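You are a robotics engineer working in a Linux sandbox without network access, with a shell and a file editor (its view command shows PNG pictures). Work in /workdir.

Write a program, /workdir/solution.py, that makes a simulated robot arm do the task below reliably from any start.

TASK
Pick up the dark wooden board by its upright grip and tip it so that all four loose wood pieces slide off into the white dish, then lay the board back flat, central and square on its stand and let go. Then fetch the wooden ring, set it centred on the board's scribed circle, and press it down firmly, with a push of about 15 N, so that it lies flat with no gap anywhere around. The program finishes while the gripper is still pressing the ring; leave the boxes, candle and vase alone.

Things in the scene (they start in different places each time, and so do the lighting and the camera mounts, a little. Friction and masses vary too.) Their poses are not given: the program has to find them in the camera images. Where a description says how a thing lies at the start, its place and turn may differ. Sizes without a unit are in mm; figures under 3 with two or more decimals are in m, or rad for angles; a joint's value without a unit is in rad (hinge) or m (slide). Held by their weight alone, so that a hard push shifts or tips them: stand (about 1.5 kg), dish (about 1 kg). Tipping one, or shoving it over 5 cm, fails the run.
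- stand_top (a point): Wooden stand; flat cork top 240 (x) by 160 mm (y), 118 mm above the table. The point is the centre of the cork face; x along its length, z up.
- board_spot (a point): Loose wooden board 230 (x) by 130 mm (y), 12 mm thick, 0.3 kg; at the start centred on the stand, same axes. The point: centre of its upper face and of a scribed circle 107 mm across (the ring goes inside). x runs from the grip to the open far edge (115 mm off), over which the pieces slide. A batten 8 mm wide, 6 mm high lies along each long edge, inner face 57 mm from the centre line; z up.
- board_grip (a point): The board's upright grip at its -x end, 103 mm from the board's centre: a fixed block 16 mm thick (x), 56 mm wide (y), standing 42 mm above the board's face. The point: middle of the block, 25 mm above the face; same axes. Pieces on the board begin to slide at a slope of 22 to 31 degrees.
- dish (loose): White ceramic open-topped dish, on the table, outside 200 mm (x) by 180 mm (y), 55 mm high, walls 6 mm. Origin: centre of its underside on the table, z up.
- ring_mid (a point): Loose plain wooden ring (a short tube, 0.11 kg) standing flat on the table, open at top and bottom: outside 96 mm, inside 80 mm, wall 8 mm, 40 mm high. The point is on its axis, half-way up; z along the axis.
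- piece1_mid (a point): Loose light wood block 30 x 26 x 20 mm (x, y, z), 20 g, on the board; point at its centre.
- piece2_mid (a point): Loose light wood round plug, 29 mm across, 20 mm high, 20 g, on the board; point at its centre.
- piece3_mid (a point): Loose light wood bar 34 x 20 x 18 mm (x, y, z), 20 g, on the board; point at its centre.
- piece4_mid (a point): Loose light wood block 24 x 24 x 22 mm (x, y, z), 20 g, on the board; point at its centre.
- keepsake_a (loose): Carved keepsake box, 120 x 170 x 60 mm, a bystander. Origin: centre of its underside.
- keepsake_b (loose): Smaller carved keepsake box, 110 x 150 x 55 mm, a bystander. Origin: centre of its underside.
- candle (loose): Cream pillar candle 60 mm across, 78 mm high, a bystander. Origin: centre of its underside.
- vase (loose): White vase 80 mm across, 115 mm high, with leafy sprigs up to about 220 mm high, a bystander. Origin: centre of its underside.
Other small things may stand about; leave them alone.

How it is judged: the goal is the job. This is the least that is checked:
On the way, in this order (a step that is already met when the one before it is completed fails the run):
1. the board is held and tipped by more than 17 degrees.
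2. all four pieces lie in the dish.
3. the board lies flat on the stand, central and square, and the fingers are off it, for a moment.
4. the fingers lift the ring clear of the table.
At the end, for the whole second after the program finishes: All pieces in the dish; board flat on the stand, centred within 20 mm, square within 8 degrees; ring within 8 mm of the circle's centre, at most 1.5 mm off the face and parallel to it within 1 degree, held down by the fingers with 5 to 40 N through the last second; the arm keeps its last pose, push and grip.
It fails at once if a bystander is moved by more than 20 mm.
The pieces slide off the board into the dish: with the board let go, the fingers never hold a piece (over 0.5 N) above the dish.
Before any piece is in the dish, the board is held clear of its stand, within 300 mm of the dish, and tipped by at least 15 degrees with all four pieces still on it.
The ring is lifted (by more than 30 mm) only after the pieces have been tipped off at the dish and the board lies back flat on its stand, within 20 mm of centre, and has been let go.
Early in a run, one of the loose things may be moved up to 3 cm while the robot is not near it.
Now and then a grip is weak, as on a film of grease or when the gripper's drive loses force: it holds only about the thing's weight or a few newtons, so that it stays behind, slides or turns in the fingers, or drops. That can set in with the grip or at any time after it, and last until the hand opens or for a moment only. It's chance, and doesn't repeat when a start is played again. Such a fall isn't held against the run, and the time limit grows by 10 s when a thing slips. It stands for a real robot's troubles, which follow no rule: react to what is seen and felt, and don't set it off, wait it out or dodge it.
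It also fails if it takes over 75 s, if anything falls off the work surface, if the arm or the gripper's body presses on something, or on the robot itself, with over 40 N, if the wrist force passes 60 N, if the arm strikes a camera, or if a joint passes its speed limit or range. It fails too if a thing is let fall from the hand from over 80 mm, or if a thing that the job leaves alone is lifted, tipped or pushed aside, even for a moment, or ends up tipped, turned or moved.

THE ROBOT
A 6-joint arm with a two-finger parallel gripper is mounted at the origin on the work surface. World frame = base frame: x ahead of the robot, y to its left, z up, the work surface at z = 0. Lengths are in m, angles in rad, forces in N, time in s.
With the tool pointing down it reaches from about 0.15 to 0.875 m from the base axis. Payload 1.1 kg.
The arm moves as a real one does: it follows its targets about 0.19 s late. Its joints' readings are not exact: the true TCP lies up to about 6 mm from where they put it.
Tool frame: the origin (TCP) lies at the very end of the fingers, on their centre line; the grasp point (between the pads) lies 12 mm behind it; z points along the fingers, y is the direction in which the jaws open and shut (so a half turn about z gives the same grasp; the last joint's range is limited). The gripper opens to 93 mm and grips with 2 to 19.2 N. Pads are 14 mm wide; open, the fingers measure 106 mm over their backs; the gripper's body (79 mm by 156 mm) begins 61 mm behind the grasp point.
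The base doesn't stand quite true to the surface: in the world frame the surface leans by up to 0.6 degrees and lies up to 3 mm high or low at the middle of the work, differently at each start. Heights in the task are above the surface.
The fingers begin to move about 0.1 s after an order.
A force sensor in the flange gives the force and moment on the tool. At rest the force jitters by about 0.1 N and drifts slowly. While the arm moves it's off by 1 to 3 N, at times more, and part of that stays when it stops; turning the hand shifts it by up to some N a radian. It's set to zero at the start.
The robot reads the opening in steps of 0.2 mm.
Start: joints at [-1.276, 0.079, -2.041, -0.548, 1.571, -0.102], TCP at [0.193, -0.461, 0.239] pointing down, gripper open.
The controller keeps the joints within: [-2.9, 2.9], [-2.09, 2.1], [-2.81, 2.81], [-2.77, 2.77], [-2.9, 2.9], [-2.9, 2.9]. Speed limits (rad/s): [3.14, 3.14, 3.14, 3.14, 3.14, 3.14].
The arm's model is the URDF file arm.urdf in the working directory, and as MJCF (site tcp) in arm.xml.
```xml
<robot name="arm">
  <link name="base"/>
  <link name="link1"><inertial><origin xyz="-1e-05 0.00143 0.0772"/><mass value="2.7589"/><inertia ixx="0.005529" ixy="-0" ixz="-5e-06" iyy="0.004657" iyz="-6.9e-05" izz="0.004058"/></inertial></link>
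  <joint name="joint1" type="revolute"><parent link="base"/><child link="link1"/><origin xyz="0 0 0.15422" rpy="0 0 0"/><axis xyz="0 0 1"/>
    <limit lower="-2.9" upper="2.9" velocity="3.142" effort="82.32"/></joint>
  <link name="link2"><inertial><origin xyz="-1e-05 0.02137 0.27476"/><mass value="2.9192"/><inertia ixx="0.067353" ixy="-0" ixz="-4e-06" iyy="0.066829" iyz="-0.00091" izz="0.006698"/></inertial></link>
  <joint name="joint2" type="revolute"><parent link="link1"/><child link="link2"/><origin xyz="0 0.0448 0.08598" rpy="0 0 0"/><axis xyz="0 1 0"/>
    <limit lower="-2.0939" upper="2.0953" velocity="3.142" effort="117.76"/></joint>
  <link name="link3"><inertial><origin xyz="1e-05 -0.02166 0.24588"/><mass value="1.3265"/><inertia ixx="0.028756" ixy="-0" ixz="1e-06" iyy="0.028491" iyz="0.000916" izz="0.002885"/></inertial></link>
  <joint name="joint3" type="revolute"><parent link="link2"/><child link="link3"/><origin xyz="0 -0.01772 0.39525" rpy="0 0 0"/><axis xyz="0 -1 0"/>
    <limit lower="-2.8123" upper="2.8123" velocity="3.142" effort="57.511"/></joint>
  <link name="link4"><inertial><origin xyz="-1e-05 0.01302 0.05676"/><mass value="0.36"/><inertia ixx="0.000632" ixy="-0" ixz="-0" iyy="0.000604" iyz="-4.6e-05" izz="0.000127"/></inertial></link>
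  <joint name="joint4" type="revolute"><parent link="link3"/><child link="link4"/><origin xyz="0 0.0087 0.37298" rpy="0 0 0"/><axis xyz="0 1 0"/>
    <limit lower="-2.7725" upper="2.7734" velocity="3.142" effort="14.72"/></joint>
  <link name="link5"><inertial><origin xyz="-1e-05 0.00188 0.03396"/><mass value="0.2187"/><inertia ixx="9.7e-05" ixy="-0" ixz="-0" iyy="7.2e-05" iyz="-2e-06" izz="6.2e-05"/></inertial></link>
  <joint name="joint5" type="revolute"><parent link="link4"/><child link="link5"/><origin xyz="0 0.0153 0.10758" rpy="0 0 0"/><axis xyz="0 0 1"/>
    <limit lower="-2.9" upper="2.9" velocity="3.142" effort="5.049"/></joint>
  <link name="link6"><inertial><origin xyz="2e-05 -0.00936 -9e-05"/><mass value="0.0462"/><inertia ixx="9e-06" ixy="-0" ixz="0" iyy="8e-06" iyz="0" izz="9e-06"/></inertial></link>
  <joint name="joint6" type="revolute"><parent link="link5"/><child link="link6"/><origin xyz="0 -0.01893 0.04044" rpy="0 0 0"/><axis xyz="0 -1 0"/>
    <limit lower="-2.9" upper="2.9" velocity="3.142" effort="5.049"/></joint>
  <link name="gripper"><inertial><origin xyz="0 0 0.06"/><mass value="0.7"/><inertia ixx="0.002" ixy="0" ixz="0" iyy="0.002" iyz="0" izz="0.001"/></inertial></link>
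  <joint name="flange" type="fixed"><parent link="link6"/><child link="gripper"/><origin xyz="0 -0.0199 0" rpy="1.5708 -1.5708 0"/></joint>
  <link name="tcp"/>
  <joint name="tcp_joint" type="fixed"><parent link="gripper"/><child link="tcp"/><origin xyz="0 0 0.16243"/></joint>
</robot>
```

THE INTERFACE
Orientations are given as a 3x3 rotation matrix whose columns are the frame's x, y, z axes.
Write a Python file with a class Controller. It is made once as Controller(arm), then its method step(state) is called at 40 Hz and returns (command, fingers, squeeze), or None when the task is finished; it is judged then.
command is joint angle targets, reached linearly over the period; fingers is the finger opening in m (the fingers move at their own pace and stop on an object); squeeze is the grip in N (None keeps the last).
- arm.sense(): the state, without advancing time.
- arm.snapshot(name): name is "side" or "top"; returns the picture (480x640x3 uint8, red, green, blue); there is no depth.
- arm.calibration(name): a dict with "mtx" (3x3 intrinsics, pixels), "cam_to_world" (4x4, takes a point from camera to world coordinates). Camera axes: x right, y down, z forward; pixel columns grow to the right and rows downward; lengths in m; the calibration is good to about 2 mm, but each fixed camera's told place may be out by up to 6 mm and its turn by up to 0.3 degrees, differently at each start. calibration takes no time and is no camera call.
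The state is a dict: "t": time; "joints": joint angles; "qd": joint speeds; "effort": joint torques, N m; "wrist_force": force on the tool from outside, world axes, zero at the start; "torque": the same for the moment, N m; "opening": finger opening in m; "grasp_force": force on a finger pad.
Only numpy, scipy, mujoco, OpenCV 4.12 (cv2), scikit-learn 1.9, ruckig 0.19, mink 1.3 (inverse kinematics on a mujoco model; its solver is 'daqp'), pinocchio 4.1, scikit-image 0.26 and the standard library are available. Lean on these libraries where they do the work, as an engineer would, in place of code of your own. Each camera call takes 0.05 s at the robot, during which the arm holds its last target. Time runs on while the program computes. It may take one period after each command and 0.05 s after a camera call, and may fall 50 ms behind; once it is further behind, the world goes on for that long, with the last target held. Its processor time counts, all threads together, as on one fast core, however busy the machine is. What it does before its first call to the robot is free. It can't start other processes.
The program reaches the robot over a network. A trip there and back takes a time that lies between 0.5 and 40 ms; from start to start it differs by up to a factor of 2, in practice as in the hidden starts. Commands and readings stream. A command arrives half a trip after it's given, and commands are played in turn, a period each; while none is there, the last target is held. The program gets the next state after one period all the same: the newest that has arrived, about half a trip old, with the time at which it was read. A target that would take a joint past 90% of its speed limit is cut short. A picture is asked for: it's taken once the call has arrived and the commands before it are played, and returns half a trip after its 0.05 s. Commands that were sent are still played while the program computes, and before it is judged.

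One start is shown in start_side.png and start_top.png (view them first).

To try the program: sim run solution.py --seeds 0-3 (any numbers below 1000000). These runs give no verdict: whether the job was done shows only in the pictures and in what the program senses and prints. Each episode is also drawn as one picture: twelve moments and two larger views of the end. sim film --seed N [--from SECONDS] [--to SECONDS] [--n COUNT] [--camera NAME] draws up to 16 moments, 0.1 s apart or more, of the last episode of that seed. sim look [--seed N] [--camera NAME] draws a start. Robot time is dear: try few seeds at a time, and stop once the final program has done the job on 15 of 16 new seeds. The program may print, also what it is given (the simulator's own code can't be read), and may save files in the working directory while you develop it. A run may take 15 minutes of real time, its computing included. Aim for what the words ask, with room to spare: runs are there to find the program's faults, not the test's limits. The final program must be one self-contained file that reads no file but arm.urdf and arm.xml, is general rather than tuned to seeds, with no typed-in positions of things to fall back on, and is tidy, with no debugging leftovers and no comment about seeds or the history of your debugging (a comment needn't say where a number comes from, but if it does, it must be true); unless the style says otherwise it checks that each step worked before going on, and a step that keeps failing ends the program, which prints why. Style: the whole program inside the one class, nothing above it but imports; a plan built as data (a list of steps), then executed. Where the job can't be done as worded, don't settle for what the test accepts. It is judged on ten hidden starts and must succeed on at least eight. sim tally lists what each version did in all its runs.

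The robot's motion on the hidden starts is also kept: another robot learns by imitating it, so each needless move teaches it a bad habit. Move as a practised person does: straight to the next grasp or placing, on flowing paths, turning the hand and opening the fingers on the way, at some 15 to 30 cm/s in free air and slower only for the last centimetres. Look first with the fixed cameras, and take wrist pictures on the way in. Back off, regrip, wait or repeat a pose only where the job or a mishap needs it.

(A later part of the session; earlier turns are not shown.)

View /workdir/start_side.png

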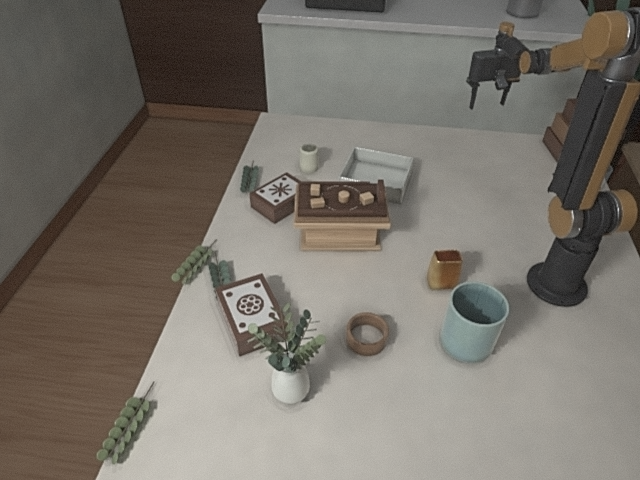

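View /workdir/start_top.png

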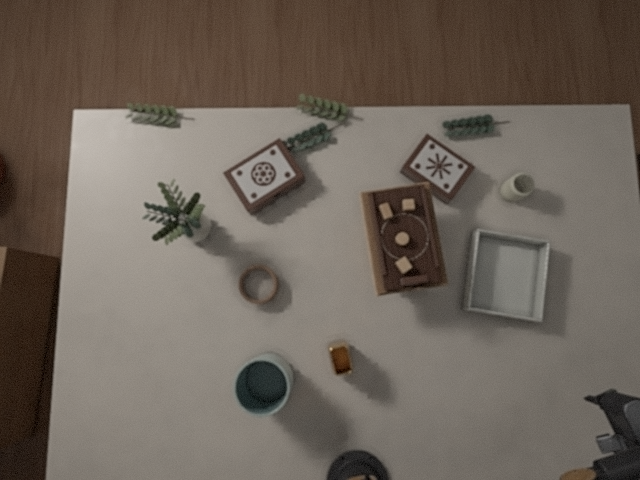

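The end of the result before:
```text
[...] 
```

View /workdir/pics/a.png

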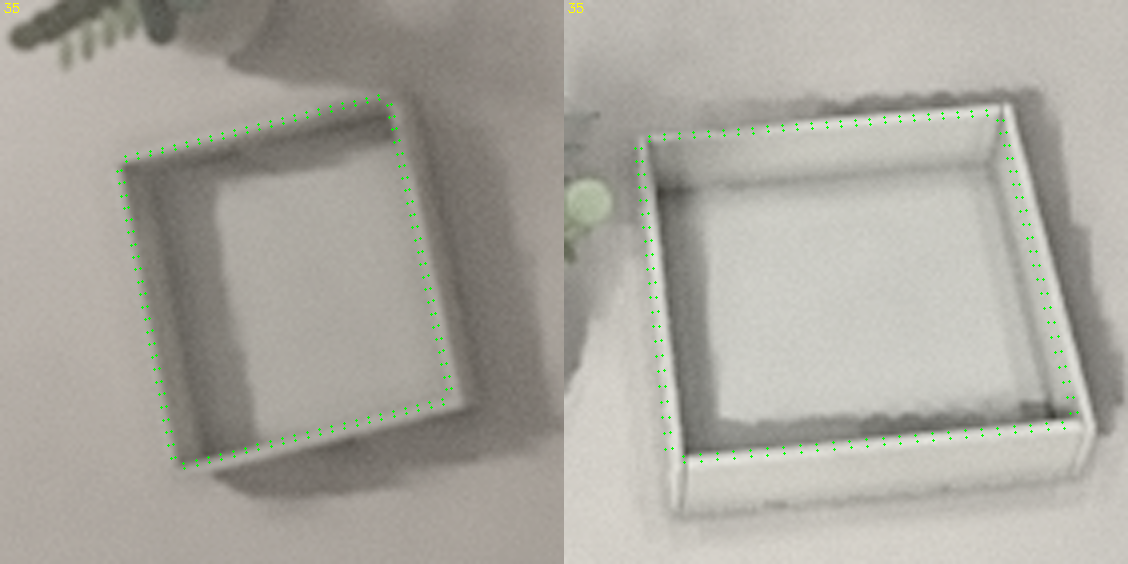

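```bash
cd /workdir && cat -n solution.py | sed -n 1,460p
```

```bash
cd /workdir && cat -n solution.py | sed -n 461,900p; cat go.sh; cat ed.py; cat dev.py
```

```text
     1	import itertools
     2	from collections import Counter, deque
     3	
     4	import cv2
     5	import mink
     6	import mujoco
     7	import numpy as np
     8	import ruckig
     9	from scipy.optimize import differential_evolution
    10	from scipy.spatial.transform import Rotation
    11	from skimage.feature import peak_local_max
    12	
    13	
    14	class Controller:
    15	    """Tips the pieces off the board into the dish, lays the board back and presses the ring onto it.
    16	
    17	    A thing's pose is (x, y, z, yaw) as the top camera sees it; adding `self.shift` gives the arm's
    18	    coordinates. A hand pose is (x, y, z, yaw, pitch) of the TCP, with the jaws closing along the yaw.
    19	    The steps of the plan are generators that yield once per period and return a reason if they fail.
    20	    """
    21	
    22	    DT = 0.025
    23	    TRIES = 3
    24	    SQUEEZE = 19.2
    25	    FIRM = 13.0  # least pad force of a sound grip
    26	    PUSH = 15.0
    27	    STIFFNESS = np.array([1670.0, 1670, 820, 330, 330, 330])  # N m per rad
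    28	    HAND_LENGTH = 0.162  # force sensor to TCP
    29	    HAND_DOWN = np.array([[0.0, 1, 0], [1, 0, 0], [0, 0, -1]])
    30	
    31	    STAND = (0.120, 0.080, 0.118)  # half length, half width, height
    32	    BOARD = (0.115, 0.065, 0.012)
    33	    DISH = (0.100, 0.090, 0.055)
    34	    PIECE_AREA = 0.00067  # of one piece seen from above
    35	    CIRCLE_R = 0.0535
    36	    GRIP_X, GRIP_THICK = -0.103, 0.016
    37	    RING_IN, RING_MID, RING_OUT, RING_H = 0.040, 0.044, 0.048, 0.040
    38	
    39	    GRIP_Z = 0.012  # fingertips above the board's face when they hold its grip
    40	    PINCH_Z = 0.018  # fingertips above the ring's lower edge when they hold its wall
    41	    POUR_Z = 0.180  # least height of the hand at the dish
    42	    CARRY_Z = 0.205
    43	    TRAVEL_Z = 0.225
    44	    AREA = (0.06, 0.88, -0.62, 0.62)  # x and y range that is searched
    45	    LIGHT, WARMTH = 0, 1  # the planes of a picture
    46	
    47	    def __init__(self, arm):
    48	        cv2.setNumThreads(1)
    49	        self.arm = arm
    50	        model = mujoco.MjModel.from_xml_path("arm.xml")
    51	        self.target, self.actual = mink.Configuration(model), mink.Configuration(model)
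    52	        self.limits = [mink.ConfigurationLimit(model)]
    53	        self.task = mink.FrameTask("tcp", "site", position_cost=1.0, orientation_cost=0.3)
    54	        self.wrenches = deque(maxlen=4)
    55	        self.read(arm.sense())
    56	        self.target.update(self.state["joints"])
    57	        self.goal = np.array([*self.tcp[:3, 3], np.arctan2(self.tcp[1, 1], self.tcp[0, 1]), 0.0])
    58	        self.strokes = []
    59	        self.fingers = self.state["opening"]
    60	        self.push = 0.0
    61	        self.held_width = self.held_at = self.unloaded = None
    62	        self.overview = self.top = None  # the first and the latest top picture
    63	        self.stand = self.board = self.dish = self.ring = self.first_ring = None
    64	        self.board_side = None  # the laid board as the side camera sees it
    65	        self.shift = self.side_shift = None  # from the top camera's coordinates to the arm's and the side camera's
    66	        self.board_pitch = 0.0
    67	        self.emptied = False
    68	        self.doing = None
    69	
    70	        # name, action, what is watched meanwhile, what is done after a failure, where to resume then
    71	        plan = [
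    72	            ("survey", self.survey, None, self.look_again, "survey"),
    73	            ("grip board", self.grip_board, None, self.refind_board, "grip board"),
    74	            ("lift board", self.lift_board, self.board_slips, self.rescue_board, "grip board"),
    75	            ("pour", self.pour, self.board_slips, self.rescue_board, "grip board"),
    76	            ("lay board", self.lay_board, self.board_slips, self.rescue_board, "grip board"),
    77	            ("release board", self.release_board, None, self.refind_board, "grip board"),
    78	            ("check dish", self.check_dish, None, self.look_again, "check dish"),
    79	            ("grip ring", self.grip_ring, None, self.refind_ring, "grip ring"),
    80	            ("set ring", self.set_ring, self.ring_slips, self.rescue_ring, "grip ring"),
    81	            ("release ring", self.release_ring, None, self.refind_ring, "grip ring"),
    82	            ("press ring", self.press_ring, None, self.refind_ring, "grip ring"),
    83	        ]
    84	        self.program = self.execute(plan)
    85	
    86	    def step(self, state):
    87	        self.read(state)
    88	        try:
    89	            next(self.program)
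    90	        except StopIteration:
    91	            return None
    92	        for stroke in self.strokes:
    93	            stroke["t"] += self.DT
    94	        self.strokes = [s for s in self.strokes if s["t"] < s["profile"].duration]
    95	        return self.joints_for(self.commanded()), self.fingers, self.SQUEEZE
    96	
    97	    def execute(self, plan):
    98	        names = [row[0] for row in plan]
    99	        failures = Counter()
   100	        index = 0
   101	        while index < len(plan):
   102	            self.doing, action, watch, recover, resume = plan[index]
   103	            trouble = yield from self.watched(action(), watch)
   104	            if not trouble:
   105	                index += 1
   106	                continue
   107	            failures[self.doing] += 1
   108	            print(f"{self.state['t']:.1f} s, {self.doing}: {trouble}")
   109	            if failures[self.doing] == self.TRIES:
   110	                print(f"Stopped: '{self.doing}' failed {self.TRIES} times.")
   111	                return
   112	            trouble = yield from recover()
   113	            if trouble:
   114	                print(f"Stopped: {trouble}.")
   115	                return
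   116	            index = names.index(resume)
   117	        print(f"Done after {self.state['t']:.1f} s.")
   118	
   119	    def watched(self, action, watch):
   120	        """Run an action; if the watch reports something, stop the arm and return that."""
   121	        while True:
   122	            report = watch and watch()
   123	            if report:
   124	                self.halt()
   125	                return report
   126	            try:
   127	                next(action)
   128	            except StopIteration as end:
   129	                return end.value
   130	            yield
   131	
   132	    # ---- The board
   133	
   134	    def survey(self):
   135	        top, side = self.look("top"), self.look("side")
   136	        self.overview = top
   137	        self.stand, seen = self.find_stand(top)
   138	        if seen < 0.3:
   139	            return "no stand in view"
   140	        self.board, _ = self.fit(top, self.board_marks, self.board_home(), 0.009)
   141	        from_side, seen = self.fit(side, self.board_marks, self.board, 0.021, 0.05)
   142	        if seen < 0.2:
   143	            return "no board on the stand"
   144	        self.side_shift = (from_side - self.board) * [1, 1, 0, 0]
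   145	        self.shift = self.side_shift * [0.5, 0.35, 0, 0]
   146	        self.dish, seen = self.find_dish(top)
   147	        if seen < 0.15:
   148	            return "no dish in view"
   149	        self.ring, seen = self.find_ring(top)
   150	        if seen < 0.25:
   151	            return "no ring in view"
   152	        self.first_ring = self.ring
   153	        yield
   154	
   155	    def board_home(self):
   156	        return self.stand + [0, 0, self.BOARD[2], 0]
   157	
   158	    def at_grip(self, board, height=0.0, pitch=0.0):
   159	        """The hand pose that holds the grip of a board at this pose, drawn back by `height`."""
   160	        point = self.place([self.GRIP_X, 0, self.GRIP_Z + height], board + self.shift, pitch)
   161	        return np.array([*point, board[3], pitch])
   162	
   163	    def grip_board(self):
   164	        on_stand = abs(self.board[2] - self.board_home()[2]) < 0.001
   165	        self.fingers = 0.046
   166	        yield from self.travel(self.at_grip(self.board, 0.044, self.board_pitch))
   167	        if on_stand:
   168	            moved = self.board_moved(self.look("side"), 0.036)
   169	            if np.linalg.norm(moved[:2]) > 0.004 or abs(moved[3]) > 0.06:
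   170	                self.board = self.board + moved
   171	                yield from self.glide(self.at_grip(self.board, 0.044), 0.15)
   172	        self.unloaded = self.wrench()
   173	        grip = self.at_grip(self.board, 0.0, self.board_pitch)
   174	
   175	        def blocked():
   176	            # The jaws narrow once they straddle the grip, so that they pass a piece lying next to it.
   177	            if self.tcp[2, 3] < grip[2] + 0.029:
   178	                self.fingers = self.GRIP_THICK + 0.003
   179	            return self.wrench()[2] - self.unloaded[2] > 5.5
   180	
   181	        if (yield from self.watched(itertools.chain(self.glide(grip, 0.06), self.wait(0.15)), blocked)):
   182	            if self.tcp[2, 3] > grip[2] + 0.015:
   183	                return "the fingers hit something"
   184	            # A fingertip has met a piece: grip just above it, so that it stays free to slide.
   185	            self.goal[2] = self.tcp[2, 3] + 0.002
   186	            yield from self.wait(0.3)
   187	        trouble = yield from self.close_on(self.GRIP_THICK)
   188	        if trouble:
   189	            return trouble
   190	        if on_stand:
   191	            self.top, side = self.look("top"), self.look("side")
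   192	            # The jaws pull the grip to their middle, which shows how far the arm is from the cameras' reckoning.
   193	            along = self.frame(self.board)[:, 0]
   194	            pulled = along * (self.board_moved(side, 0.012) @ along)
   195	            self.board, self.shift = self.board + pulled, self.shift - pulled
   196	        self.dish = self.track(self.dish_marks, self.dish, 0.18, turn=0.25)
   197	
   198	    def board_moved(self, side, span):
   199	        pose, seen = self.fit(side, self.board_marks, self.board + self.side_shift, span, 0.05)
   200	        return pose - self.side_shift - self.board if seen > 0.2 else np.zeros(4)
   201	
   202	    def board_slips(self):
   203	        if abs(self.state["opening"] - self.held_width) > 0.0015 or self.state["grasp_force"] < self.FIRM:
   204	            return "the board slips"
   205	
   206	    def lift_board(self):
   207	        start = self.goal.copy()
   208	        self.add_stroke([*start[:2], self.CARRY_Z, start[3], 0], 0.12 if start[2] > self.STAND[2] else 0.2, 0.8)
   209	        while self.tcp[2, 3] < self.CARRY_Z - 0.043:
   210	            yield
   211	        moment = (self.wrench() - self.unloaded)[3:] @ self.frame(start)[:3, 1]
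   212	        if moment < 0.15:
   213	            return "the board did not come up with the hand"
   214	
   215	    def at_dish(self, heading, pitch, lowest):
   216	        """The hand pose, no lower than `lowest`, that holds the board's open edge over the near half of the dish."""
   217	        edge = self.place([self.BOARD[0] - self.GRIP_X, 0, -self.GRIP_Z - self.BOARD[2]], [0, 0, 0, heading], pitch)
   218	        x, y, z = self.place([-0.046, 0, self.DISH[2] + 0.018], [*(self.dish + self.shift)[:3], heading]) - edge
   219	        return np.array([x, y, max(z, lowest), heading, pitch])
   220	
   221	    def pour_heading(self):
   222	        """The heading with room for the tipped board that needs the least travel and turning."""
   223	        room = self.room_map(self.top)
   224	        outline = self.rectangle(*self.BOARD[:2], -self.BOARD[2], 0.02)[0] - [self.GRIP_X, 0, self.GRIP_Z]
   225	        options = []
   226	        for heading in np.arctan2(self.dish[1], self.dish[0]) + np.linspace(-0.8, 0.8, 17):
   227	            hand = self.at_dish(heading, 0.36, self.POUR_Z)
   228	            free = room(self.place(outline, hand, hand[4]))
   229	            effort = np.linalg.norm((hand - self.goal)[:2]) + 0.3 * abs(heading - self.goal[3])
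   230	            options.append((15 * max(0.0, 0.03 - free) + self.awkwardness(hand) + effort, heading))
   231	        return min(options)[1]
   232	
   233	    def pour(self):
   234	        if self.emptied:
   235	            return None
   236	        heading = self.pour_heading()
   237	        yield from self.glide(self.at_dish(heading, 0.17, self.CARRY_Z), 0.24, accel=0.6, blend=0.3)
   238	        yield from self.glide(self.at_dish(heading, 0.36, self.POUR_Z), 0.1, spin=0.45, blend=0.2)
   239	        for pitch in (0.66, 0.78, 0.9):
   240	            yield from self.glide(self.at_dish(heading, pitch, self.POUR_Z), 0.1, spin=0.25)
   241	            yield from self.wait(0.2)
   242	            self.look_at_bare_stand()
   243	            centre = self.place([-self.GRIP_X, 0, -self.GRIP_Z], self.goal, pitch)
   244	            self.emptied = self.is_empty(self.look("side"), [*centre, heading] - self.shift + self.side_shift, pitch)
   245	            if self.emptied:
   246	                yield from self.glide(self.at_dish(heading, 0.1, self.CARRY_Z), 0.2, spin=0.9, blend=0.42)
   247	                return None
   248	        return "pieces stay on the board"
   249	
   250	    def look_at_bare_stand(self):
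   251	        self.top = self.look("top")
   252	        self.stand = self.track(self.stand_marks, self.stand, 0.4, turn=0.1)
   253	
   254	    def lay_board(self):
   255	        rest = self.at_grip(self.board_home())
   256	        yield from self.glide(self.raised(rest, self.CARRY_Z - rest[2]), 0.26, blend=0.3)
   257	        if not (yield from self.touch_down(rest, 0.006, 4.0)):
   258	            return "the board did not meet the stand"
   259	
   260	    def release_board(self):
   261	        self.fingers = 0.044
   262	        yield from self.wait(0.15)
   263	        self.top, side = self.look("top"), self.look("side")
   264	        self.board_side, seen = self.fit(side, self.board_marks, self.board_home() + self.side_shift, 0.024, 0.1)
   265	        self.board, _ = self.fit(self.top, self.board_marks, self.board_side - self.side_shift, 0.003)
   266	        off = self.board - self.board_home()
   267	        if seen < 0.25 or np.linalg.norm(off[:2]) > 0.012 or abs(off[3]) > 0.09:
   268	            return "the board is not central and square on its stand"
   269	        print(f"The board lies {1000 * np.linalg.norm(off[:2]):.1f} mm and {np.degrees(abs(off[3])):.1f} degrees off.")
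   270	        self.ring = self.track(self.ring_marks, self.ring, 0.25)
   271	
   272	    def check_dish(self):
   273	        """Pieces can hide one another in the dish, so a slightly short count fails only if one is seen outside."""
   274	        inside, outside = self.count_pieces(self.top)
   275	        if inside < 1.5 or (inside < 4.0 and outside):
   276	            return "not all the pieces are in the dish"
   277	        yield
   278	
   279	    def look_again(self):
   280	        yield from self.wait(0.2)
   281	        self.top = self.look("top")
   282	
   283	    def rescue_board(self):
   284	        """Set a slipping board down at once: on the stand if it is over it, else on a clear part of the table."""
   285	        spot = self.board_home()
   286	        if np.linalg.norm(self.tcp[:2, 3] - self.at_grip(spot)[:2]) > 0.08:
   287	            spot = self.clear_spot()
   288	        yield from self.set_down(self.at_grip(spot))
   289	        return (yield from self.refind_board(spot))
   290	
   291	    def clear_spot(self):
   292	        """A pose on the table with room for board and hand, reached by trailing the board's sagging end."""
   293	        room = self.room_map(self.overview, also=self.dish_outline())
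   294	        cover = self.lattice([4, 2, 0]) * [self.BOARD[0] / 4, self.BOARD[1] / 2, 0]
   295	        cover = np.vstack([cover, self.hand_outline() + [self.GRIP_X, 0, self.GRIP_Z]])
   296	        below = [*self.tcp[:2, 3], self.BOARD[2], self.goal[3]]
   297	        options = []
   298	        for ahead, aside, turn in self.lattice([4, 5, 1]) * [0.04, 0.04, 0.45] - [0.06, 0, 0]:
   299	            pose = np.array([*self.place([ahead - self.GRIP_X, aside, 0], below), self.goal[3] + turn])
   300	            tight = max(0.0, 0.025 - room(self.place(cover, pose)))
   301	            effort = np.hypot(ahead, aside) + 2 * max(0.0, ahead) + 0.2 * abs(turn)
   302	            options.append((30 * tight + self.awkwardness(self.at_grip(pose)) + effort, pose))
   303	        return min(options, key=lambda option: option[0])[1]
   304	
   305	    def refind_board(self, spot=None):
   306	        """Look for the board where it was put down; failing that, step back and look for it in any pose."""
   307	        spot = self.board_home() if spot is None else spot
   308	        self.fingers = 0.046
   309	        yield from self.wait(0.35)
   310	        side = self.look("side")
   311	        pose, seen = self.fit(side, self.board_marks, spot + self.side_shift, 0.045, 0.25)
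   312	        self.board, self.board_pitch = pose - self.side_shift, 0.0
   313	        if seen < 0.28:
   314	            yield from self.step_back()
   315	            self.top, side = self.look("top"), self.look("side")
   316	            pose, seen = self.find_fallen_board(self.top, side)
   317	            if seen < 0.2 or abs(pose[4]) > 0.55 or abs(pose[5]) > 0.4:
   318	                return "the board is not found lying with its grip up"
   319	            self.board, self.board_pitch = pose[:4], pose[4]
   320	        if self.board[2] < self.STAND[2] - 0.03:
   321	            self.look_at_bare_stand()
   322	        self.emptied = self.emptied or self.is_empty(side, self.board + self.side_shift, self.board_pitch)
   323	
   324	    # ---- The ring
   325	
   326	    def at_wall(self, ring, yaw):
   327	        """The hand pose that pinches the wall of a ring lying ahead of it."""
   328	        point = self.place([-self.RING_MID, 0, self.PINCH_Z], [*(ring + self.shift)[:3], yaw])
   329	        return np.array([*point, yaw, 0.0])
   330	
   331	    def pinch_yaw(self):
   332	        """The yaw with room for the gripper's body and camera that needs the least turning."""
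   333	        bearing = np.arctan2(self.board[1], self.board[0])
   334	        if self.ring[2] > self.STAND[2]:
   335	            return bearing
   336	        room = self.room_map(self.overview, except_for=self.ring_outline(self.first_ring))
   337	        body = self.hand_outline()
   338	
   339	        def cost(yaw):
   340	            tight = max(0.0, 0.035 - room(self.place(body, self.at_wall(self.ring, yaw))))
   341	            return 100 * tight + 0.25 * abs(yaw - self.goal[3]) + 0.35 * abs(yaw - bearing)
   342	
   343	        return min(np.arctan2(self.ring[1], self.ring[0]) + np.linspace(-2.6, 0.9, 36), key=cost)
   344	
   345	    def grip_ring(self):
   346	        self.fingers = 0.044
   347	        pinch = self.at_wall(self.ring, self.pinch_yaw())
   348	        if np.linalg.norm((pinch - self.goal)[:3]) > 0.025:
   349	            yield from self.travel(self.raised(pinch, 0.036), blend=0.25)
   350	        unloaded = self.wrench()
   351	        if (yield from self.watched(itertools.chain(self.glide(pinch, 0.08), self.wait(0.1)),
   352	                                    lambda: self.wrench()[2] - unloaded[2] > 8)):
   353	            return "the fingers hit something"
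   354	        return (yield from self.close_on(self.RING_OUT - self.RING_IN))
   355	
   356	    def ring_slips(self):
   357	        if self.state["opening"] < self.held_width - 0.003:
   358	            return "the ring slipped out"
   359	        if self.state["grasp_force"] < self.FIRM and np.linalg.norm(self.tcp[:3, 3] - self.held_at[:3]) < 0.06:
   360	            return "the ring slips"
   361	
   362	    def ring_offset(self, height):
   363	        """Where the ring is from the circle's centre, each camera measuring against its own view of the board.
   364	
   365	        The side camera gives x; it cannot tell y from height, so y comes from the top camera.
   366	        """
   367	        side, top = self.look("side"), self.look("top")
   368	        pose, seen_side = self.fit(side, self.ring_on_board_marks, self.board_side + [0, 0, height, 0], 0.021)
   369	        x = pose[0] - self.board_side[0]
   370	        pose, seen_top = self.fit(top, self.rim_marks, self.board + [x, 0, height, 0], (0, 0.021))
   371	        return (pose - self.board)[:2] if min(seen_side, seen_top) > 0.18 else None
   372	
   373	    def set_ring(self):
   374	        rest = self.at_wall(self.board, np.arctan2(self.board[1], self.board[0]))
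   375	        yield from self.travel(self.raised(rest, 0.024))
   376	        yield from self.wait(0.2)
   377	        offset = self.ring_offset(0.024)
   378	        if offset is None:
   379	            return "the ring is not seen in the fingers"
   380	        rest[:2] -= offset
   381	        if not (yield from self.touch_down(rest, 0.008, 2.5)):
   382	            return "the ring did not meet the board"
   383	
   384	    def release_ring(self):
   385	        self.fingers = 0.028
   386	        yield from self.wait(0.1)
   387	        return self.ring_off_centre(0.005)
   388	
   389	    def ring_off_centre(self, limit):
   390	        offset = self.ring_offset(0.0)
   391	        if offset is None:
   392	            return "the ring is not seen on the board"
   393	        print(f"The ring lies {1000 * np.linalg.norm(offset):.1f} mm from the circle's centre.")
   394	        return "the ring is off centre" if np.linalg.norm(offset) > limit else None
   395	
   396	    def press_ring(self):
   397	        """Both fingertips push on the rim, on opposite sides, so that the ring is loaded evenly."""
   398	        pinch = self.goal.copy()
   399	        rim = pinch.copy()
   400	        rim[:3] = self.place([self.RING_MID, 0, self.RING_H - self.PINCH_Z], pinch)
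   401	        yield from self.glide(self.raised(pinch, self.RING_H), 0.15, blend=0.22)
   402	        yield from self.glide(self.raised(rim, self.PINCH_Z), 0.15, blend=0.3)
   403	        self.fingers = 2 * self.RING_IN + 0.002
   404	        yield from self.wait(0.35)
   405	        unloaded = self.wrench()
   406	        if not (yield from self.touch_down(rim, 0.009, 2.5)):
   407	            return "the fingers missed the rim"
   408	        if self.tcp[2, 3] < pinch[2] + 0.004:
   409	            return "the fingers slid past the rim"
   410	        across = self.frame(rim)[:3, 1]
   411	        steady = 0
   412	        for _ in range(round(5.0 / self.DT)):
   413	            force, moment = np.split(self.wrench() - unloaded, 2)
   414	            # Raise the push, give way sideways, and rock the hand until both fingertips carry the same load.
   415	            rocking = (moment - np.cross(self.HAND_LENGTH * self.tcp[:3, 2], force)) @ across
   416	            self.push = np.clip(self.push + self.DT * 2.0 * (self.PUSH - force[2]), 0, 2 * self.PUSH)
   417	            self.goal[:2] += self.DT * 0.0003 * force[:2]
   418	            self.goal[4] = np.clip(self.goal[4] + self.DT * 0.025 * rocking, -0.04, 0.04)
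   419	            steady = steady + 1 if abs(force[2] - self.PUSH) < 1.5 else 0
   420	            if steady * self.DT > 0.5:
   421	                break
   422	            yield
   423	        trouble = self.ring_off_centre(0.0065)
   424	        if trouble:
   425	            return trouble
   426	        if abs(force[2] - self.PUSH) > 4:
   427	            return "the push does not hold"
   428	        print(f"The push is {force[2]:.1f} N, {1000 * abs(rocking) / force[2]:.0f} mm from the middle of the jaws.")
   429	        return None
   430	
   431	    def rescue_ring(self):
   432	        """A ring that is still in the fingers is put down before they open; a lost one is looked for."""
   433	        if np.linalg.norm(self.tcp[:3, 3] - self.held_at[:3]) < 0.07:
   434	            if (yield from self.set_down(self.held_at)):
   435	                self.fingers = 0.044
   436	                yield from self.wait(0.3)
   437	                return None
   438	        elif np.linalg.norm(self.tcp[:2, 3] - self.board[:2]) < 0.08:
   439	            yield from self.set_down(self.at_wall(self.board, self.goal[3]))
   440	        return (yield from self.refind_ring())
   441	
   442	    def refind_ring(self):
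   443	        """Find the ring on the board or on the table; the side camera confirms which of the two."""
   444	        yield from self.step_back()
   445	        self.top, side = self.look("top"), self.look("side")
   446	        on_board = self.fit(self.top, self.rim_marks, self.board, 0.075)
   447	        for (pose, seen), model in ((on_board, self.ring_on_board_marks), (self.find_ring(self.top), self.ring_marks)):
   448	            if seen > 0.25 and self.fit(side, model, pose + self.side_shift, 0.009)[1] > 0.15:
   449	                self.ring = pose
   450	                return None
   451	        return "the ring is not found standing on the board or the table"
   452	
   453	    # ---- Moving and feeling
   454	
   455	    def read(self, state):
   456	        self.state = state
   457	        self.wrenches.append(np.concatenate([state["wrist_force"], state["torque"]]))
   458	        self.actual.update(state["joints"])
   459	        self.tcp = self.actual.get_transform_frame_to_world("tcp", "site").as_matrix()
   460
```

```text
   461	    def wrench(self):
   462	        return np.mean(self.wrenches, axis=0)
   463	
   464	    def hand_outline(self):
   465	        """Points around the underside of the gripper's body and of its camera, from the TCP."""
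   466	        return np.vstack([self.rectangle(0.078, 0.040, 0.073, 0.02)[0],
   467	                          self.rectangle(0.025, 0.020, 0.073, 0.02)[0] - [0, 0.055, 0]])
   468	
   469	    @staticmethod
   470	    def awkwardness(hand):
   471	        """A cost for hand poses that twist the wrist far or crowd the base."""
   472	        twist = abs(hand[3] - np.arctan2(hand[1], hand[0]))
   473	        return 6 * max(0.0, twist - 0.9) + 30 * max(0.0, 0.3 - 0.5 * hand[2] - np.hypot(*hand[:2]))
   474	
   475	    def joints_for(self, hand):
   476	        T = self.frame(hand, hand[4])
   477	        T[:3, :3] = T[:3, :3] @ self.HAND_DOWN
   478	        self.task.set_target(mink.SE3.from_matrix(T))
   479	        for _ in range(2):
   480	            change = mink.solve_ik(self.target, [self.task], 1.0, "daqp", damping=1e-6, limits=self.limits)
   481	            self.target.integrate_inplace(change, 1.0)
   482	        # The joints are springs: winding them up along J'F pushes straight down without shoving sideways.
   483	        jacobian = self.target.get_frame_jacobian("tcp", "site")[:3]
   484	        return self.target.q + jacobian.T @ (-self.push * T[2, :3]) / self.STIFFNESS
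   485	
   486	    def commanded(self):
   487	        """The hand pose of this period. Strokes that overlap in time add up, which rounds the corners."""
   488	        return self.goal - sum(s["change"] * (1 - s["profile"].at_time(s["t"])[0][0]) for s in self.strokes)
   489	
   490	    def add_stroke(self, hand, speed, accel, spin=1.3):
   491	        change = hand - self.goal
   492	        length = max(np.linalg.norm(change[:3]), np.linalg.norm(change[3:]) * speed / spin, 1e-4)
   493	        request = ruckig.InputParameter(1)
   494	        request.target_position = [1.0]
   495	        request.max_velocity = [speed / length]
   496	        request.max_acceleration = [accel / length]
   497	        request.max_jerk = [8 * accel / length]
   498	        stroke = {"t": 0.0, "change": change, "profile": ruckig.Trajectory(1)}
   499	        ruckig.Ruckig(1).calculate(request, stroke["profile"])
   500	        self.strokes.append(stroke)
   501	        self.goal = self.goal + change
   502	        return stroke
   503	
   504	    def glide(self, hand, speed=0.28, accel=0.9, spin=1.3, blend=0.0):
   505	        """A straight stroke; the next one may begin `blend` seconds before its end."""
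   506	        stroke = self.add_stroke(hand, speed, accel, spin)
   507	        while stroke["t"] < stroke["profile"].duration - blend:
   508	            yield
   509	
   510	    def travel(self, hand, blend=0.0):
   511	        """Up, over and down to a pose in one flowing arc."""
   512	        if np.linalg.norm((hand - self.goal)[:2]) > 0.02:
   513	            if self.goal[2] < self.TRAVEL_Z - 0.01:
   514	                yield from self.glide(self.raised(self.goal, self.TRAVEL_Z - self.goal[2]), blend=0.42)
   515	            yield from self.glide(self.raised(hand, self.TRAVEL_Z - hand[2]), blend=0.42)
   516	        yield from self.glide(hand, blend=blend)
   517	
   518	    def touch_down(self, hand, margin, force, speed=0.12):
   519	        """Lower the hand, slowly from `margin` above the expected pose, until it feels `force`."""
   520	        unloaded = self.wrench()
   521	        strokes = itertools.chain(self.glide(self.raised(hand, margin), speed, blend=0.05),
   522	                                  self.glide(self.raised(hand, -0.02), 0.016), self.wait(0.2))
   523	        touched = yield from self.watched(strokes, lambda: self.state["wrist_force"][2] - unloaded[2] > force
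   524	                                          and self.wrench()[2] - unloaded[2] > force / 2)
   525	        if touched:
   526	            self.goal[2] = self.tcp[2, 3] + 0.0005
   527	        return touched
   528	
   529	    def close_on(self, width):
   530	        """Close on something `width` thick; a grip that feels weak is taken afresh."""
   531	        for _ in range(2):
   532	            self.fingers = 0.0
   533	            firm = 0
   534	            for _ in range(round(0.6 / self.DT)):
   535	                yield
   536	                firm = firm + 1 if self.state["grasp_force"] > self.FIRM else 0
   537	                if firm == 3:
   538	                    break
   539	            self.held_width, self.held_at = self.state["opening"], self.goal.copy()
   540	            if abs(self.held_width - width) > 0.003:
   541	                return "the fingers missed their hold"
   542	            if firm:
   543	                return None
   544	            self.fingers = width + 0.012
   545	            yield from self.wait(0.3)
   546	        return "the grip is weak"
   547	
   548	    def set_down(self, hand):
   549	        """Bring a slipping thing down quickly; stop if it leaves the fingers first. True if it is still held."""
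   550	        height = np.clip(self.goal[2] - hand[2], 0.0, 0.045)
   551	        strokes = itertools.chain(self.glide(self.raised(hand, height), 0.25, accel=2.0, blend=0.1),
   552	                                  self.touch_down(hand, min(height, 0.012), 4.0, 0.06))
   553	        return not (yield from self.watched(strokes, lambda: self.state["opening"] < self.held_width - 0.003))
   554	
   555	    def step_back(self):
   556	        """Let go, rise and move aside, out of both cameras' way."""
   557	        self.push = 0.0
   558	        if self.fingers < 0.04:
   559	            self.fingers = 0.04
   560	            yield from self.wait(0.25)
   561	        x, y, _, yaw, _ = self.goal
   562	        x, y = max(x - 0.08, 0.28), max(y - 0.24, self.AREA[2])
   563	        yaw = np.clip(yaw, np.arctan2(y, x) - 2.6, np.arctan2(y, x) + 0.9)
   564	        yield from self.travel(np.array([x, y, self.TRAVEL_Z, yaw, 0.0]))
   565	        yield from self.wait(0.1)
   566	
   567	    def halt(self):
   568	        self.goal = self.commanded()
   569	        self.strokes = []
   570	
   571	    def wait(self, seconds):
   572	        for _ in range(round(seconds / self.DT)):
   573	            yield
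   574	
   575	    @staticmethod
   576	    def raised(hand, height):
   577	        return hand + np.array([0, 0, height, 0, 0])
   578	
   579	    def place(self, points, pose, pitch=0.0):
   580	        T = self.frame(pose, pitch)
   581	        return np.asarray(points) @ T[:3, :3].T + T[:3, 3]
   582	
   583	    # ---- Seeing
   584	
   585	    def look(self, name):
   586	        """A picture as two planes, log brightness and warmth (log red/blue), with its projection."""
   587	        rgb = cv2.GaussianBlur(self.arm.snapshot(name).astype(np.float32), (0, 0), 0.6) + 4
   588	        r, g, b = cv2.split(cv2.log(rgb))
   589	        cal = self.arm.calibration(name)
   590	        to_world = np.asarray(cal["cam_to_world"])
   591	        return {"planes": np.vstack([(r + g + b) / 3, r - b]), "green": g - (r + b) / 2,
   592	                "eye": to_world[:3, 3], "focal": cal["mtx"][0][0],
   593	                "proj": np.asarray(cal["mtx"]) @ np.linalg.inv(to_world)[:3]}
   594	
   595	    @staticmethod
   596	    def frame(pose, pitch=0.0):
   597	        """4x4 frame of a pose (x, y, z, yaw); a positive pitch lowers its +x end."""
   598	        T = np.eye(4)
   599	        T[:3, :3] = Rotation.from_euler("ZY", [pose[3], pitch]).as_matrix()
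   600	        T[:3, 3] = pose[:3]
   601	        return T
   602	
   603	    def rectify(self, view, T, box, res):
   604	        """Both planes resampled on the xy plane of frame T; rows run along x, columns along y."""
   605	        H = view["proj"] @ T @ np.array([[0, res, box[0]], [res, 0, box[2]], [0, 0, 0], [0, 0, 1]])
   606	        size = (round((box[3] - box[2]) / res) + 1, round((box[1] - box[0]) / res) + 1)
   607	        return [cv2.warpPerspective(p, H, size, flags=cv2.INTER_LINEAR | cv2.WARP_INVERSE_MAP,
   608	                                    borderMode=cv2.BORDER_REPLICATE) for p in np.split(view["planes"], 2)]
   609	
   610	    def table_map(self, view, z, res):
   611	        """The work area at height z: brightness and warmth relative to the bare table."""
   612	        planes = self.rectify(view, self.frame([0, 0, z, 0]), self.AREA, res)
   613	        return [p - np.median(p[::4, ::4]) for p in planes]
   614	
   615	    def peaks(self, image, res, count):
   616	        """The (x, y) of the highest local peaks of a table map."""
   617	        spots = peak_local_max(image, min_distance=round(0.04 / res), num_peaks=count, exclude_border=False)
   618	        return list(spots * res + [self.AREA[0], self.AREA[2]])
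   619	
   620	    @staticmethod
   621	    def marks(points, step, plane, contrast, line=False, weight=1.0):
   622	        """Outline samples: an edge whose plane falls along `step`, or a thin line that stands out."""
   623	        probes = (points, points + step, points - step) if line else (points - step, points + step, points + step)
   624	        return np.hstack([*probes, np.tile([plane, contrast, weight], (len(points), 1))])
   625	
   626	    @staticmethod
   627	    def rectangle(half_x, half_y, z, spacing=0.008):
   628	        """Points along a rectangle's sides and their outward normals."""
   629	        points, normals = [], []
   630	        for axis, sign in itertools.product((0, 1), (-1, 1)):
   631	            half = (half_x, half_y)
   632	            for t in np.linspace(-0.92, 0.92, round(2 * half[1 - axis] / spacing)):
   633	                normals.append(sign * np.eye(3)[axis])
   634	                points.append(normals[-1] * half[axis] + np.eye(3)[1 - axis] * t * half[1 - axis] + [0, 0, z])
   635	        return np.array(points), np.array(normals)
   636	
   637	    @staticmethod
   638	    def spokes(count):
   639	        angle = np.linspace(0, 2 * np.pi, count, endpoint=False)
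   640	        return np.column_stack([np.cos(angle), np.sin(angle), np.zeros(count)])
   641	
   642	    def eye_in(self, view, pose):
   643	        T = self.frame(pose)
   644	        return (view["eye"] - T[:3, 3]) @ T[:3, :3]
   645	
   646	    def silhouette(self, view, pose, points, normals, depth):
   647	        """Move upper-edge points down by `depth` where the camera sees the wall below them."""
   648	        facing = np.sum((self.eye_in(view, pose) - points) * normals, axis=1) > 0
   649	        return points - np.outer(facing, [0, 0, depth])
   650	
   651	    def stand_marks(self, view, pose):
   652	        points, normals = self.rectangle(*self.STAND[:2], 0)
   653	        points = self.silhouette(view, pose, points, normals, 0.015)
   654	        return self.marks(points, 0.003 * normals, self.WARMTH, 0.25)
   655	
   656	    def board_marks(self, view, pose):
   657	        ray = self.spokes(72)
   658	        circle = self.marks(self.CIRCLE_R * ray, 0.004 * ray, self.LIGHT, 0.2, line=True, weight=2)
   659	        points, normals = self.rectangle(*self.BOARD[:2], 0)
   660	        batten = (normals[:, 1] != 0) & (points[:, 0] > -0.085)
   661	        depth = self.BOARD[2] + 0.006 * batten
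   662	        points[:, 2] += 0.006 * batten
   663	        facing = np.sum((self.eye_in(view, pose) - points) * normals, axis=1) > 0
   664	        points[:, 2] -= facing * depth
   665	        return np.vstack([circle, self.marks(points, -0.0025 * normals, self.LIGHT, 0.3)])
   666	
   667	    def dish_marks(self, view, pose):
   668	        points, normals = self.rectangle(self.DISH[0] - 0.003, self.DISH[1] - 0.003, self.DISH[2])
   669	        return self.marks(points, 0.006 * normals, self.LIGHT, 0.1, line=True)
   670	
   671	    def ring_marks(self, view, pose):
   672	        """The ring's outline and hole against the table."""
   673	        ray = self.spokes(48)
   674	        up = [0, 0, self.RING_H]
   675	        outer = self.silhouette(view, pose, self.RING_OUT * ray + up, ray, self.RING_H)
   676	        inner = self.silhouette(view, pose, self.RING_IN * ray + up, -ray, self.RING_H)
   677	        return np.vstack([self.marks(outer, 0.003 * ray, self.WARMTH, 0.25),
   678	                          self.marks(inner, -0.003 * ray, self.WARMTH, 0.25)])
   679	
   680	    def rim_marks(self, view, pose):
   681	        """The ring's light rim over the dark board: those of its edges that hide the wall below them."""
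   682	        ray = self.spokes(64)
   683	        near = (ray @ self.eye_in(view, pose) > 0)[:, None]
   684	        points = np.where(near, self.RING_IN, self.RING_OUT) * ray + [0, 0, self.RING_H]
   685	        return self.marks(points, np.where(near, -0.0025, 0.0025) * ray, self.LIGHT, 0.3)
   686	
   687	    def ring_on_board_marks(self, view, pose):
   688	        """The ring's outline from the side: warm against all else, and its near wall light against the board."""
   689	        ray = self.spokes(64)
   690	        up = [0, 0, self.RING_H]
   691	        outer = self.silhouette(view, pose, self.RING_OUT * ray + up, ray, self.RING_H)
   692	        near = outer[:, 2] < self.RING_H / 2
   693	        return np.vstack([self.marks(outer, 0.003 * ray, self.WARMTH, 0.25),
   694	                          self.marks(outer[near], 0.0025 * ray[near], self.LIGHT, 0.4),
   695	                          self.marks(self.RING_IN * ray[near] + up, -0.0025 * ray[near], self.LIGHT, 0.4)])
   696	
   697	    def match(self, view, marks, poses):
   698	        """How well the marks agree with the picture at each pose (x, y, z, yaw[, pitch, roll]); 1 is best."""
   699	        T = np.tile(np.eye(4), (len(poses), 1, 1))
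   700	        T[:, :3, :3] = Rotation.from_euler("ZYX"[:poses.shape[1] - 3], poses[:, 3:]).as_matrix()
   701	        T[:, :3, 3] = poses[:, :3]
   702	        points = np.vstack([marks[:, :9].reshape(-1, 3).T, np.ones(3 * len(marks))])
   703	        u, v, w = np.moveaxis((view["proj"] @ T).astype(np.float32) @ points.astype(np.float32), 1, 0)
   704	        rows = len(view["planes"]) // 2
   705	        v = np.clip(v / w, 0, rows - 1) + rows * np.repeat(marks[:, 9], 3).astype(np.float32)
   706	        seen = cv2.remap(view["planes"], u / w, v, cv2.INTER_LINEAR).reshape(len(poses), -1, 3)
   707	        rise = seen[..., 0] - np.maximum(seen[..., 1], seen[..., 2])
   708	        return np.tanh(np.maximum(rise / marks[:, 10].astype(np.float32), -0.3)) @ marks[:, 11] / marks[:, 11].sum()
   709	
   710	    def fit(self, view, model, pose, span, turn=0.0):
   711	        """Search x, y within `span` and yaw within `turn`, then climb to the best match: (pose, match)."""
   712	        pose = np.array(pose, float)
   713	        marks = model(view, pose)
   714	        step = np.array([0.003, 0.003, 1, 0.05])
   715	        counts = np.ceil(np.array([*np.broadcast_to(span, 2), 0, turn]) / step).astype(int)
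< truncated lines 256-1070 >
...in(self, view, pose):
        T = self.frame(pose)
        return (view["eye"] - T[:3, 3]) @ T[:3, :3]

    def silhouette(self, view, pose, points, normals, depth):
        """Move upper-edge points down by `depth` where the camera sees the wall below them."""
        facing = np.sum((self.eye_in(view, pose) - points) * normals, axis=1) > 0
        return points - np.outer(facing, [0, 0, depth])

    def stand_marks(self, view, pose):
        points, normals = self.rectangle(*self.STAND[:2], 0)
        points = self.silhouette(view, pose, points, normals, 0.015)
        return self.marks(points, 0.003 * normals, self.WARMTH, 0.25)

    def board_marks(self, view, pose):
        ray = self.spokes(72)
        circle = self.marks(self.CIRCLE_R * ray, 0.004 * ray, self.LIGHT, 0.2, line=True, weight=2)
        points, normals = self.rectangle(*self.BOARD[:2], 0)
        batten = (normals[:, 1] != 0) & (points[:, 0] > -0.085)
        depth = self.BOARD[2] + 0.006 * batten
        points[:, 2] += 0.006 * batten
        facing = np.sum((self.eye_in(view, pose) - points) * normals, axis=1) > 0
        points[:, 2] -= facing * depth
        return np.vstack([circle, self.marks(points, -0.0025 * normals, self.LIGHT, 0.3)])

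    def dish_marks(self, view, pose):
        points, normals = self.rectangle(self.DISH[0] - 0.003, self.DISH[1] - 0.003, self.DISH[2])
        return self.marks(points, 0.006 * normals, self.LIGHT, 0.1, line=True)

    def ring_marks(self, view, pose):
        """The ring's outline and hole against the table."""
        ray = self.spokes(48)
        up = [0, 0, self.RING_H]
        outer = self.silhouette(view, pose, self.RING_OUT * ray + up, ray, self.RING_H)
        inner = self.silhouette(view, pose, self.RING_IN * ray + up, -ray, self.RING_H)
        return np.vstack([self.marks(outer, 0.003 * ray, self.WARMTH, 0.25),
                          self.marks(inner, -0.003 * ray, self.WARMTH, 0.25)])

    def rim_marks(self, view, pose):
        """The ring's light rim over the dark board: those of its edges that hide the wall below them."""
        ray = self.spokes(64)
        near = (ray @ self.eye_in(view, pose) > 0)[:, None]
        points = np.where(near, self.RING_IN, self.RING_OUT) * ray + [0, 0, self.RING_H]
        return self.marks(points, np.where(near, -0.0025, 0.0025) * ray, self.LIGHT, 0.3)

    def ring_on_board_marks(self, view, pose):
        """The ring's outline from the side: warm against all else, and its near wall light against the board."""
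        ray = self.spokes(64)
        up = [0, 0, self.RING_H]
        outer = self.silhouette(view, pose, self.RING_OUT * ray + up, ray, self.RING_H)
        near = outer[:, 2] < self.RING_H / 2
        return np.vstack([self.marks(outer, 0.003 * ray, self.WARMTH, 0.25),
                          self.marks(outer[near], 0.0025 * ray[near], self.LIGHT, 0.4),
                          self.marks(self.RING_IN * ray[near] + up, -0.0025 * ray[near], self.LIGHT, 0.4)])

    def match(self, view, marks, poses):
        """How well the marks agree with the picture at each pose (x, y, z, yaw[, pitch, roll]); 1 is best."""
        T = np.tile(np.eye(4), (len(poses), 1, 1))
        T[:, :3, :3] = Rotation.from_euler("ZYX"[:poses.shape[1] - 3], poses[:, 3:]).as_matrix()
        T[:, :3, 3] = poses[:, :3]
        points = np.vstack([marks[:, :9].reshape(-1, 3).T, np.ones(3 * len(marks))])
        u, v, w = np.moveaxis((view["proj"] @ T).astype(np.float32) @ points.astype(np.float32), 1, 0)
        rows = len(view["planes"]) // 2
        v = np.clip(v / w, 0, rows - 1) + rows * np.repeat(marks[:, 9], 3).astype(np.float32)
        seen = cv2.remap(view["planes"], u / w, v, cv2.INTER_LINEAR).reshape(len(poses), -1, 3)
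        rise = seen[..., 0] - np.maximum(seen[..., 1], seen[..., 2])
        return np.tanh(np.maximum(rise / marks[:, 10].astype(np.float32), -0.3)) @ marks[:, 11] / marks[:, 11].sum()

    def fit(self, view, model, pose, span, turn=0.0):
        """Search x, y within `span` and yaw within `turn`, then climb to the best match: (pose, match)."""
        pose = np.array(pose, float)
        marks = model(view, pose)
        step = np.array([0.003, 0.003, 1, 0.05])
        counts = np.ceil(np.array([*np.broadcast_to(span, 2), 0, turn]) / step).astype(int)
        poses = pose + self.lattice(counts) * step
        pose = poses[self.match(view, marks[::3 if len(poses) > 1500 else 1], poses).argmax()]
        if turn:
            poses = pose + np.outer(np.arange(-0.2, 0.2, 0.02), [0, 0, 0, 1])
            pose = poses[self.match(view, marks, poses).argmax()]
        around = self.lattice(np.minimum(counts, 1))
        step *= [0.5, 0.5, 0.5, 0.3]
        for _ in range(14):
            scores = self.match(view, marks, pose + around * step)
            move = around[scores.argmax()]
            pose = pose + move * step
            if not move.any():
                step /= 2
                if step[0] < 0.0003:
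                    break
        return pose, scores.max()

    @staticmethod
    def lattice(counts):
        return np.stack(np.meshgrid(*[np.arange(-n, n + 1) for n in counts]), -1).reshape(-1, len(counts))

    def track(self, model, pose, least, turn=0.0):
        """A thing's pose in the latest top picture, in case it was moved; the old pose if it is hidden."""
        found, seen = self.fit(self.top, model, pose, 0.036, turn)
        return found if seen > least else pose

    def largest_patch(self, mask, res, width):
        """Centre and yaw, pointing away from the robot, of the largest part of a table map that is `width` wide."""
        disc = cv2.getStructuringElement(cv2.MORPH_ELLIPSE, (round(width / res) | 1,) * 2)
        solid = cv2.morphologyEx(mask.astype(np.uint8), cv2.MORPH_OPEN, disc)
        outlines = cv2.findContours(solid, cv2.RETR_EXTERNAL, cv2.CHAIN_APPROX_SIMPLE)[0]
        if not outlines:
            return None
        corners = cv2.boxPoints(cv2.minAreaRect(max(outlines, key=cv2.contourArea)))
        corners = corners[:, ::-1] * res + [self.AREA[0], self.AREA[2]]
        centre = corners.mean(axis=0)
        along = max(np.diff(corners[:3], axis=0), key=np.linalg.norm)
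        along *= np.sign(along @ centre)
        return *centre, np.arctan2(along[1], along[0])

    def find_stand(self, view):
        """The stand with its board is the largest solid patch of wood."""
        warmth = self.table_map(view, self.STAND[2], 0.004)[1]
        patch = self.largest_patch(cv2.blur(warmth, (5, 5)) > 0.13, 0.004, 0.116)
        if patch is None:
            return None, 0.0
        return self.fit(view, self.stand_marks, [*patch[:2], self.STAND[2], patch[2]], 0.012, 0.15)

    def find_fallen_board(self, top, side):
        """The pose (x, y, z, yaw, pitch, roll) of the dark board that both cameras agree on."""
        light, warmth = [cv2.blur(p, (5, 5)) for p in self.table_map(top, 0.05, 0.004)]
        patch = self.largest_patch((warmth > 0.13) & (light < -0.4), 0.004, 0.076)
        if patch is None:
            return None, 0.0
        x, y, yaw = patch
        views = ((top, np.zeros(6)), (side, np.append(self.side_shift, [0, 0])))
        points, normals = self.rectangle(*self.BOARD[:2], -0.003, 0.015)
        broad = [self.marks(points, -reach * normals, self.LIGHT, 0.4, weight=0.7) for reach in (0.008, 0.016)]
        marks = [np.vstack([self.board_marks(view, [x, y, 0.05, yaw])[::2], *broad]) for view, _ in views]

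        def mismatch(poses):
            return -sum(self.match(view, m, poses.T + shift) for (view, shift), m in zip(views, marks))

        bounds = [(x - 0.04, x + 0.04), (y - 0.04, y + 0.04), (0.0, 0.16),
                  (yaw - 0.3, yaw + 0.3), (-0.7, 0.7), (-0.5, 0.5)]
        pose = differential_evolution(mismatch, bounds, popsize=20, maxiter=70, tol=0.003, polish=False,
                                      vectorized=True, updating="deferred", rng=0).x
        scores = [self.match(view, self.board_marks(view, pose), pose[None] + shift) for view, shift in views]
        return pose, np.mean(scores)

    def find_dish(self, view):
        """Try the patches that are cooler than the table around them, then those framed by colourless edges."""
        res = 0.004
        light, warmth = self.table_map(view, self.DISH[2], res)
        cool = np.clip(-warmth / 0.05, -1, 1) * (light > -0.6) * (warmth < 0.13)
        patch = cv2.blur(cool, (43, 43)) - cv2.blur(cool, (75, 75))
        coloured = cv2.dilate((abs(warmth) > 0.1).astype(np.uint8), np.ones((7, 7))) > 0
        edges = (cv2.morphologyEx(light, cv2.MORPH_GRADIENT, np.ones((3, 3))) > 0.12) & ~coloured
        r = np.hypot(*np.mgrid[-32:33, -32:33]) * res
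        framed = cv2.filter2D(np.float32(edges), -1, np.exp(-((r - 0.1) / 0.02) ** 2))
        fits = []
        for xy in itertools.chain(*zip(self.peaks(patch, res, 3), self.peaks(framed, res, 3))):
            fits.append(self.fit(view, self.dish_marks, [*xy, 0, 0], 0.024, np.pi / 2))
            if fits[-1][1] > 0.25:
                break
        return max(fits, key=lambda found: found[1])

    def find_ring(self, view):
        res = 0.004
        warmth = self.table_map(view, self.RING_H / 2, res)[1]
        r = np.hypot(*np.mgrid[-17:18, -17:18]) * res
        shape = 2.0 * (abs(r - 0.044) < 0.005) - (r < 0.03) - 0.6 * (abs(r - 0.063) < 0.005)
        ringlike = cv2.filter2D(np.clip(warmth / 0.3, 0, 1), -1, shape)
        fits = [self.fit(view, self.ring_marks, [*xy, 0, 0], 0.006) for xy in self.peaks(ringlike, res, 2)]
        return max(fits, key=lambda found: found[1])

    @staticmethod
    def pixels(view, points):
        u, v, w = view["proj"] @ np.vstack([points.T, np.ones(len(points))])
        return np.column_stack([u / w, v / w]).round().astype(np.int32)

    def covered(self, view, points):
        """Mask of the picture's part that lies within the hull of these points."""
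        mask = np.zeros(view["green"].shape, np.uint8)
        return cv2.fillConvexPoly(mask, cv2.convexHull(self.pixels(view, points)), 1) > 0

    def dish_outline(self):
        points = self.rectangle(self.DISH[0] + 0.005, self.DISH[1] + 0.005, 0, 0.05)[0]
        return self.place(np.vstack([points, points + [0, 0, self.DISH[2]]]), self.dish)

    def ring_outline(self, ring):
        points = (self.RING_OUT + 0.008) * self.spokes(16) + ring[:3]
        return np.vstack([points, points + [0, 0, self.RING_H]])

    def room_map(self, view, also=None, except_for=None):
        """A function giving the least room around some points: their distance from anything coloured."""
        warmth, green = [cv2.blur(p, (3, 3)) for p in (np.split(view["planes"], 2)[1], view["green"])]
        table = self.covered(view, np.array([[x, y, 0] for x in self.AREA[:2] for y in self.AREA[2:]]))
        warmth, green = warmth - np.median(warmth[table][::16]), green - np.median(green[table][::16])
        bare = (abs(warmth) < 0.13) & (green < 0.04)
        if also is not None:
            bare &= ~self.covered(view, also)
        if except_for is not None:
            bare |= self.covered(view, except_for)
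        bare = cv2.medianBlur(bare.astype(np.uint8), 3)
        distance = cv2.distanceTransform(bare, cv2.DIST_L2, 3) - cv2.distanceTransform(1 - bare, cv2.DIST_L2, 3)

        def room(points):
            u, v = np.clip(self.pixels(view, points), 0, np.array(distance.shape[::-1]) - 1).T
            return np.min(distance[v, u] * (view["eye"][2] - points[:, 2])) / view["focal"]

        return room

    def is_empty(self, view, board, pitch):
        """Whether the board's face shows no patch of light wood."""
        face = np.array([[x, y, 0.008] for x in (-0.078, 0.097) for y in (-0.045, 0.045)])
        inside = self.covered(view, self.place(face, board, pitch))
        light, warmth = np.split(view["planes"], 2)
        wood = inside & (light > np.median(light[inside]) + 0.35) & (warmth > 0.25)
        return cv2.erode(wood.astype(np.uint8), np.ones((3, 3))).sum() < 6

    def count_pieces(self, top):
        """How many pieces' worth of wood lies in the dish, and how many new piece-like patches lie outside it."""
        now, before = [np.split(view["planes"], 2)[1] for view in (top, self.overview)]
        in_dish = self.covered(top, self.dish_outline())
        white = np.median(now[in_dish])
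        piece_area = self.PIECE_AREA * (top["focal"] / top["eye"][2]) ** 2
        known = cv2.dilate((before > white + 0.2).astype(np.uint8), np.ones((5, 5))) > 0
        known |= in_dish | self.covered(top, self.ring_outline(self.ring))
        links = np.vstack([self.actual.data.xpos, self.tcp[:3, 3]])
        for ends in zip(links, links[1:]):
            known |= self.covered(top, np.vstack([end + 0.11 * self.spokes(8) for end in ends]))
        fresh = ((now > white + 0.2) & ~known).astype(np.uint8)
        areas = cv2.connectedComponentsWithStats(fresh)[2][1:, cv2.CC_STAT_AREA] / piece_area
        return np.sum(in_dish & (now > white + 0.15)) / piece_area, np.sum((areas > 0.6) & (areas < 5))
FAULT=('set ring',0.02,99,-0.0088)

import pickle
Base=Controller
class Controller(Base):
    def __init__(s,arm):
        s.log=[];s.pics=[];s.doing='';s.fits=[];s.t0={}
        s.cal={n:arm.calibration(n) for n in('top','side')}
        s.id=int(s.cal['top']['cam_to_world'][0][3]*1e7)
        class A:
            sense=staticmethod(arm.sense); calibration=staticmethod(arm.calibration)
            def snapshot(_,n):
                im=arm.snapshot(n); s.pics.append((s.doing,n,s.state['t'],s.goal.copy(),im)); return im
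        super().__init__(A())
    def fit(s,view,model,pose,*a,**k):
        r=super().fit(view,model,pose,*a,**k); s.fits.append((s.doing,len(s.pics),'top' if view['eye'][2]>1.1 else 'side',model.__name__,np.array(pose),r)); return r
    def ring_offset(s,h,*a):
        r=super().ring_offset(h,*a); print(' off',s.doing,None if r is None else (r*1e3).round(1)); return r
    def step(s,st):
        r=super().step(st)
        if r is not None:
            s.t0.setdefault(s.doing,st['t'])
            if FAULT and s.doing in s.t0 and FAULT[0] in s.t0 and not getattr(s,'over',0):
                d=st['t']-s.t0[FAULT[0]]-FAULT[1]
                if d>FAULT[2] or (d>0 and r[1]>.025): s.over=1
                elif d>0: r=(r[0],r[1],FAULT[3]) if FAULT[3]>0 else (r[0],-FAULT[3],r[2])
            if st["grasp_force"]<15 and st["opening"]>.004 and s.fingers==0 and s.doing in ("lift board","pour","lay board","set ring") and not getattr(s,"said",0): s.said=1; print(" WEAK",s.doing,round(st["t"],2),round(st["grasp_force"],1))
            s.log.append(dict(st,cmd=s.commanded(),q=r[0],tag=s.doing,tcp=s.tcp))
        else:
            print('id',s.id,'steps',{k:round(v,1) for k,v in s.t0.items()})
            pickle.dump((s.log,s.pics,s.cal,s.fits,{k:getattr(s,k,None) for k in('shift','side_shift','stand','board','dish','ring')}),open('/workdir/log/r_%d.pkl'%s.id,'wb'))
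        return r
```

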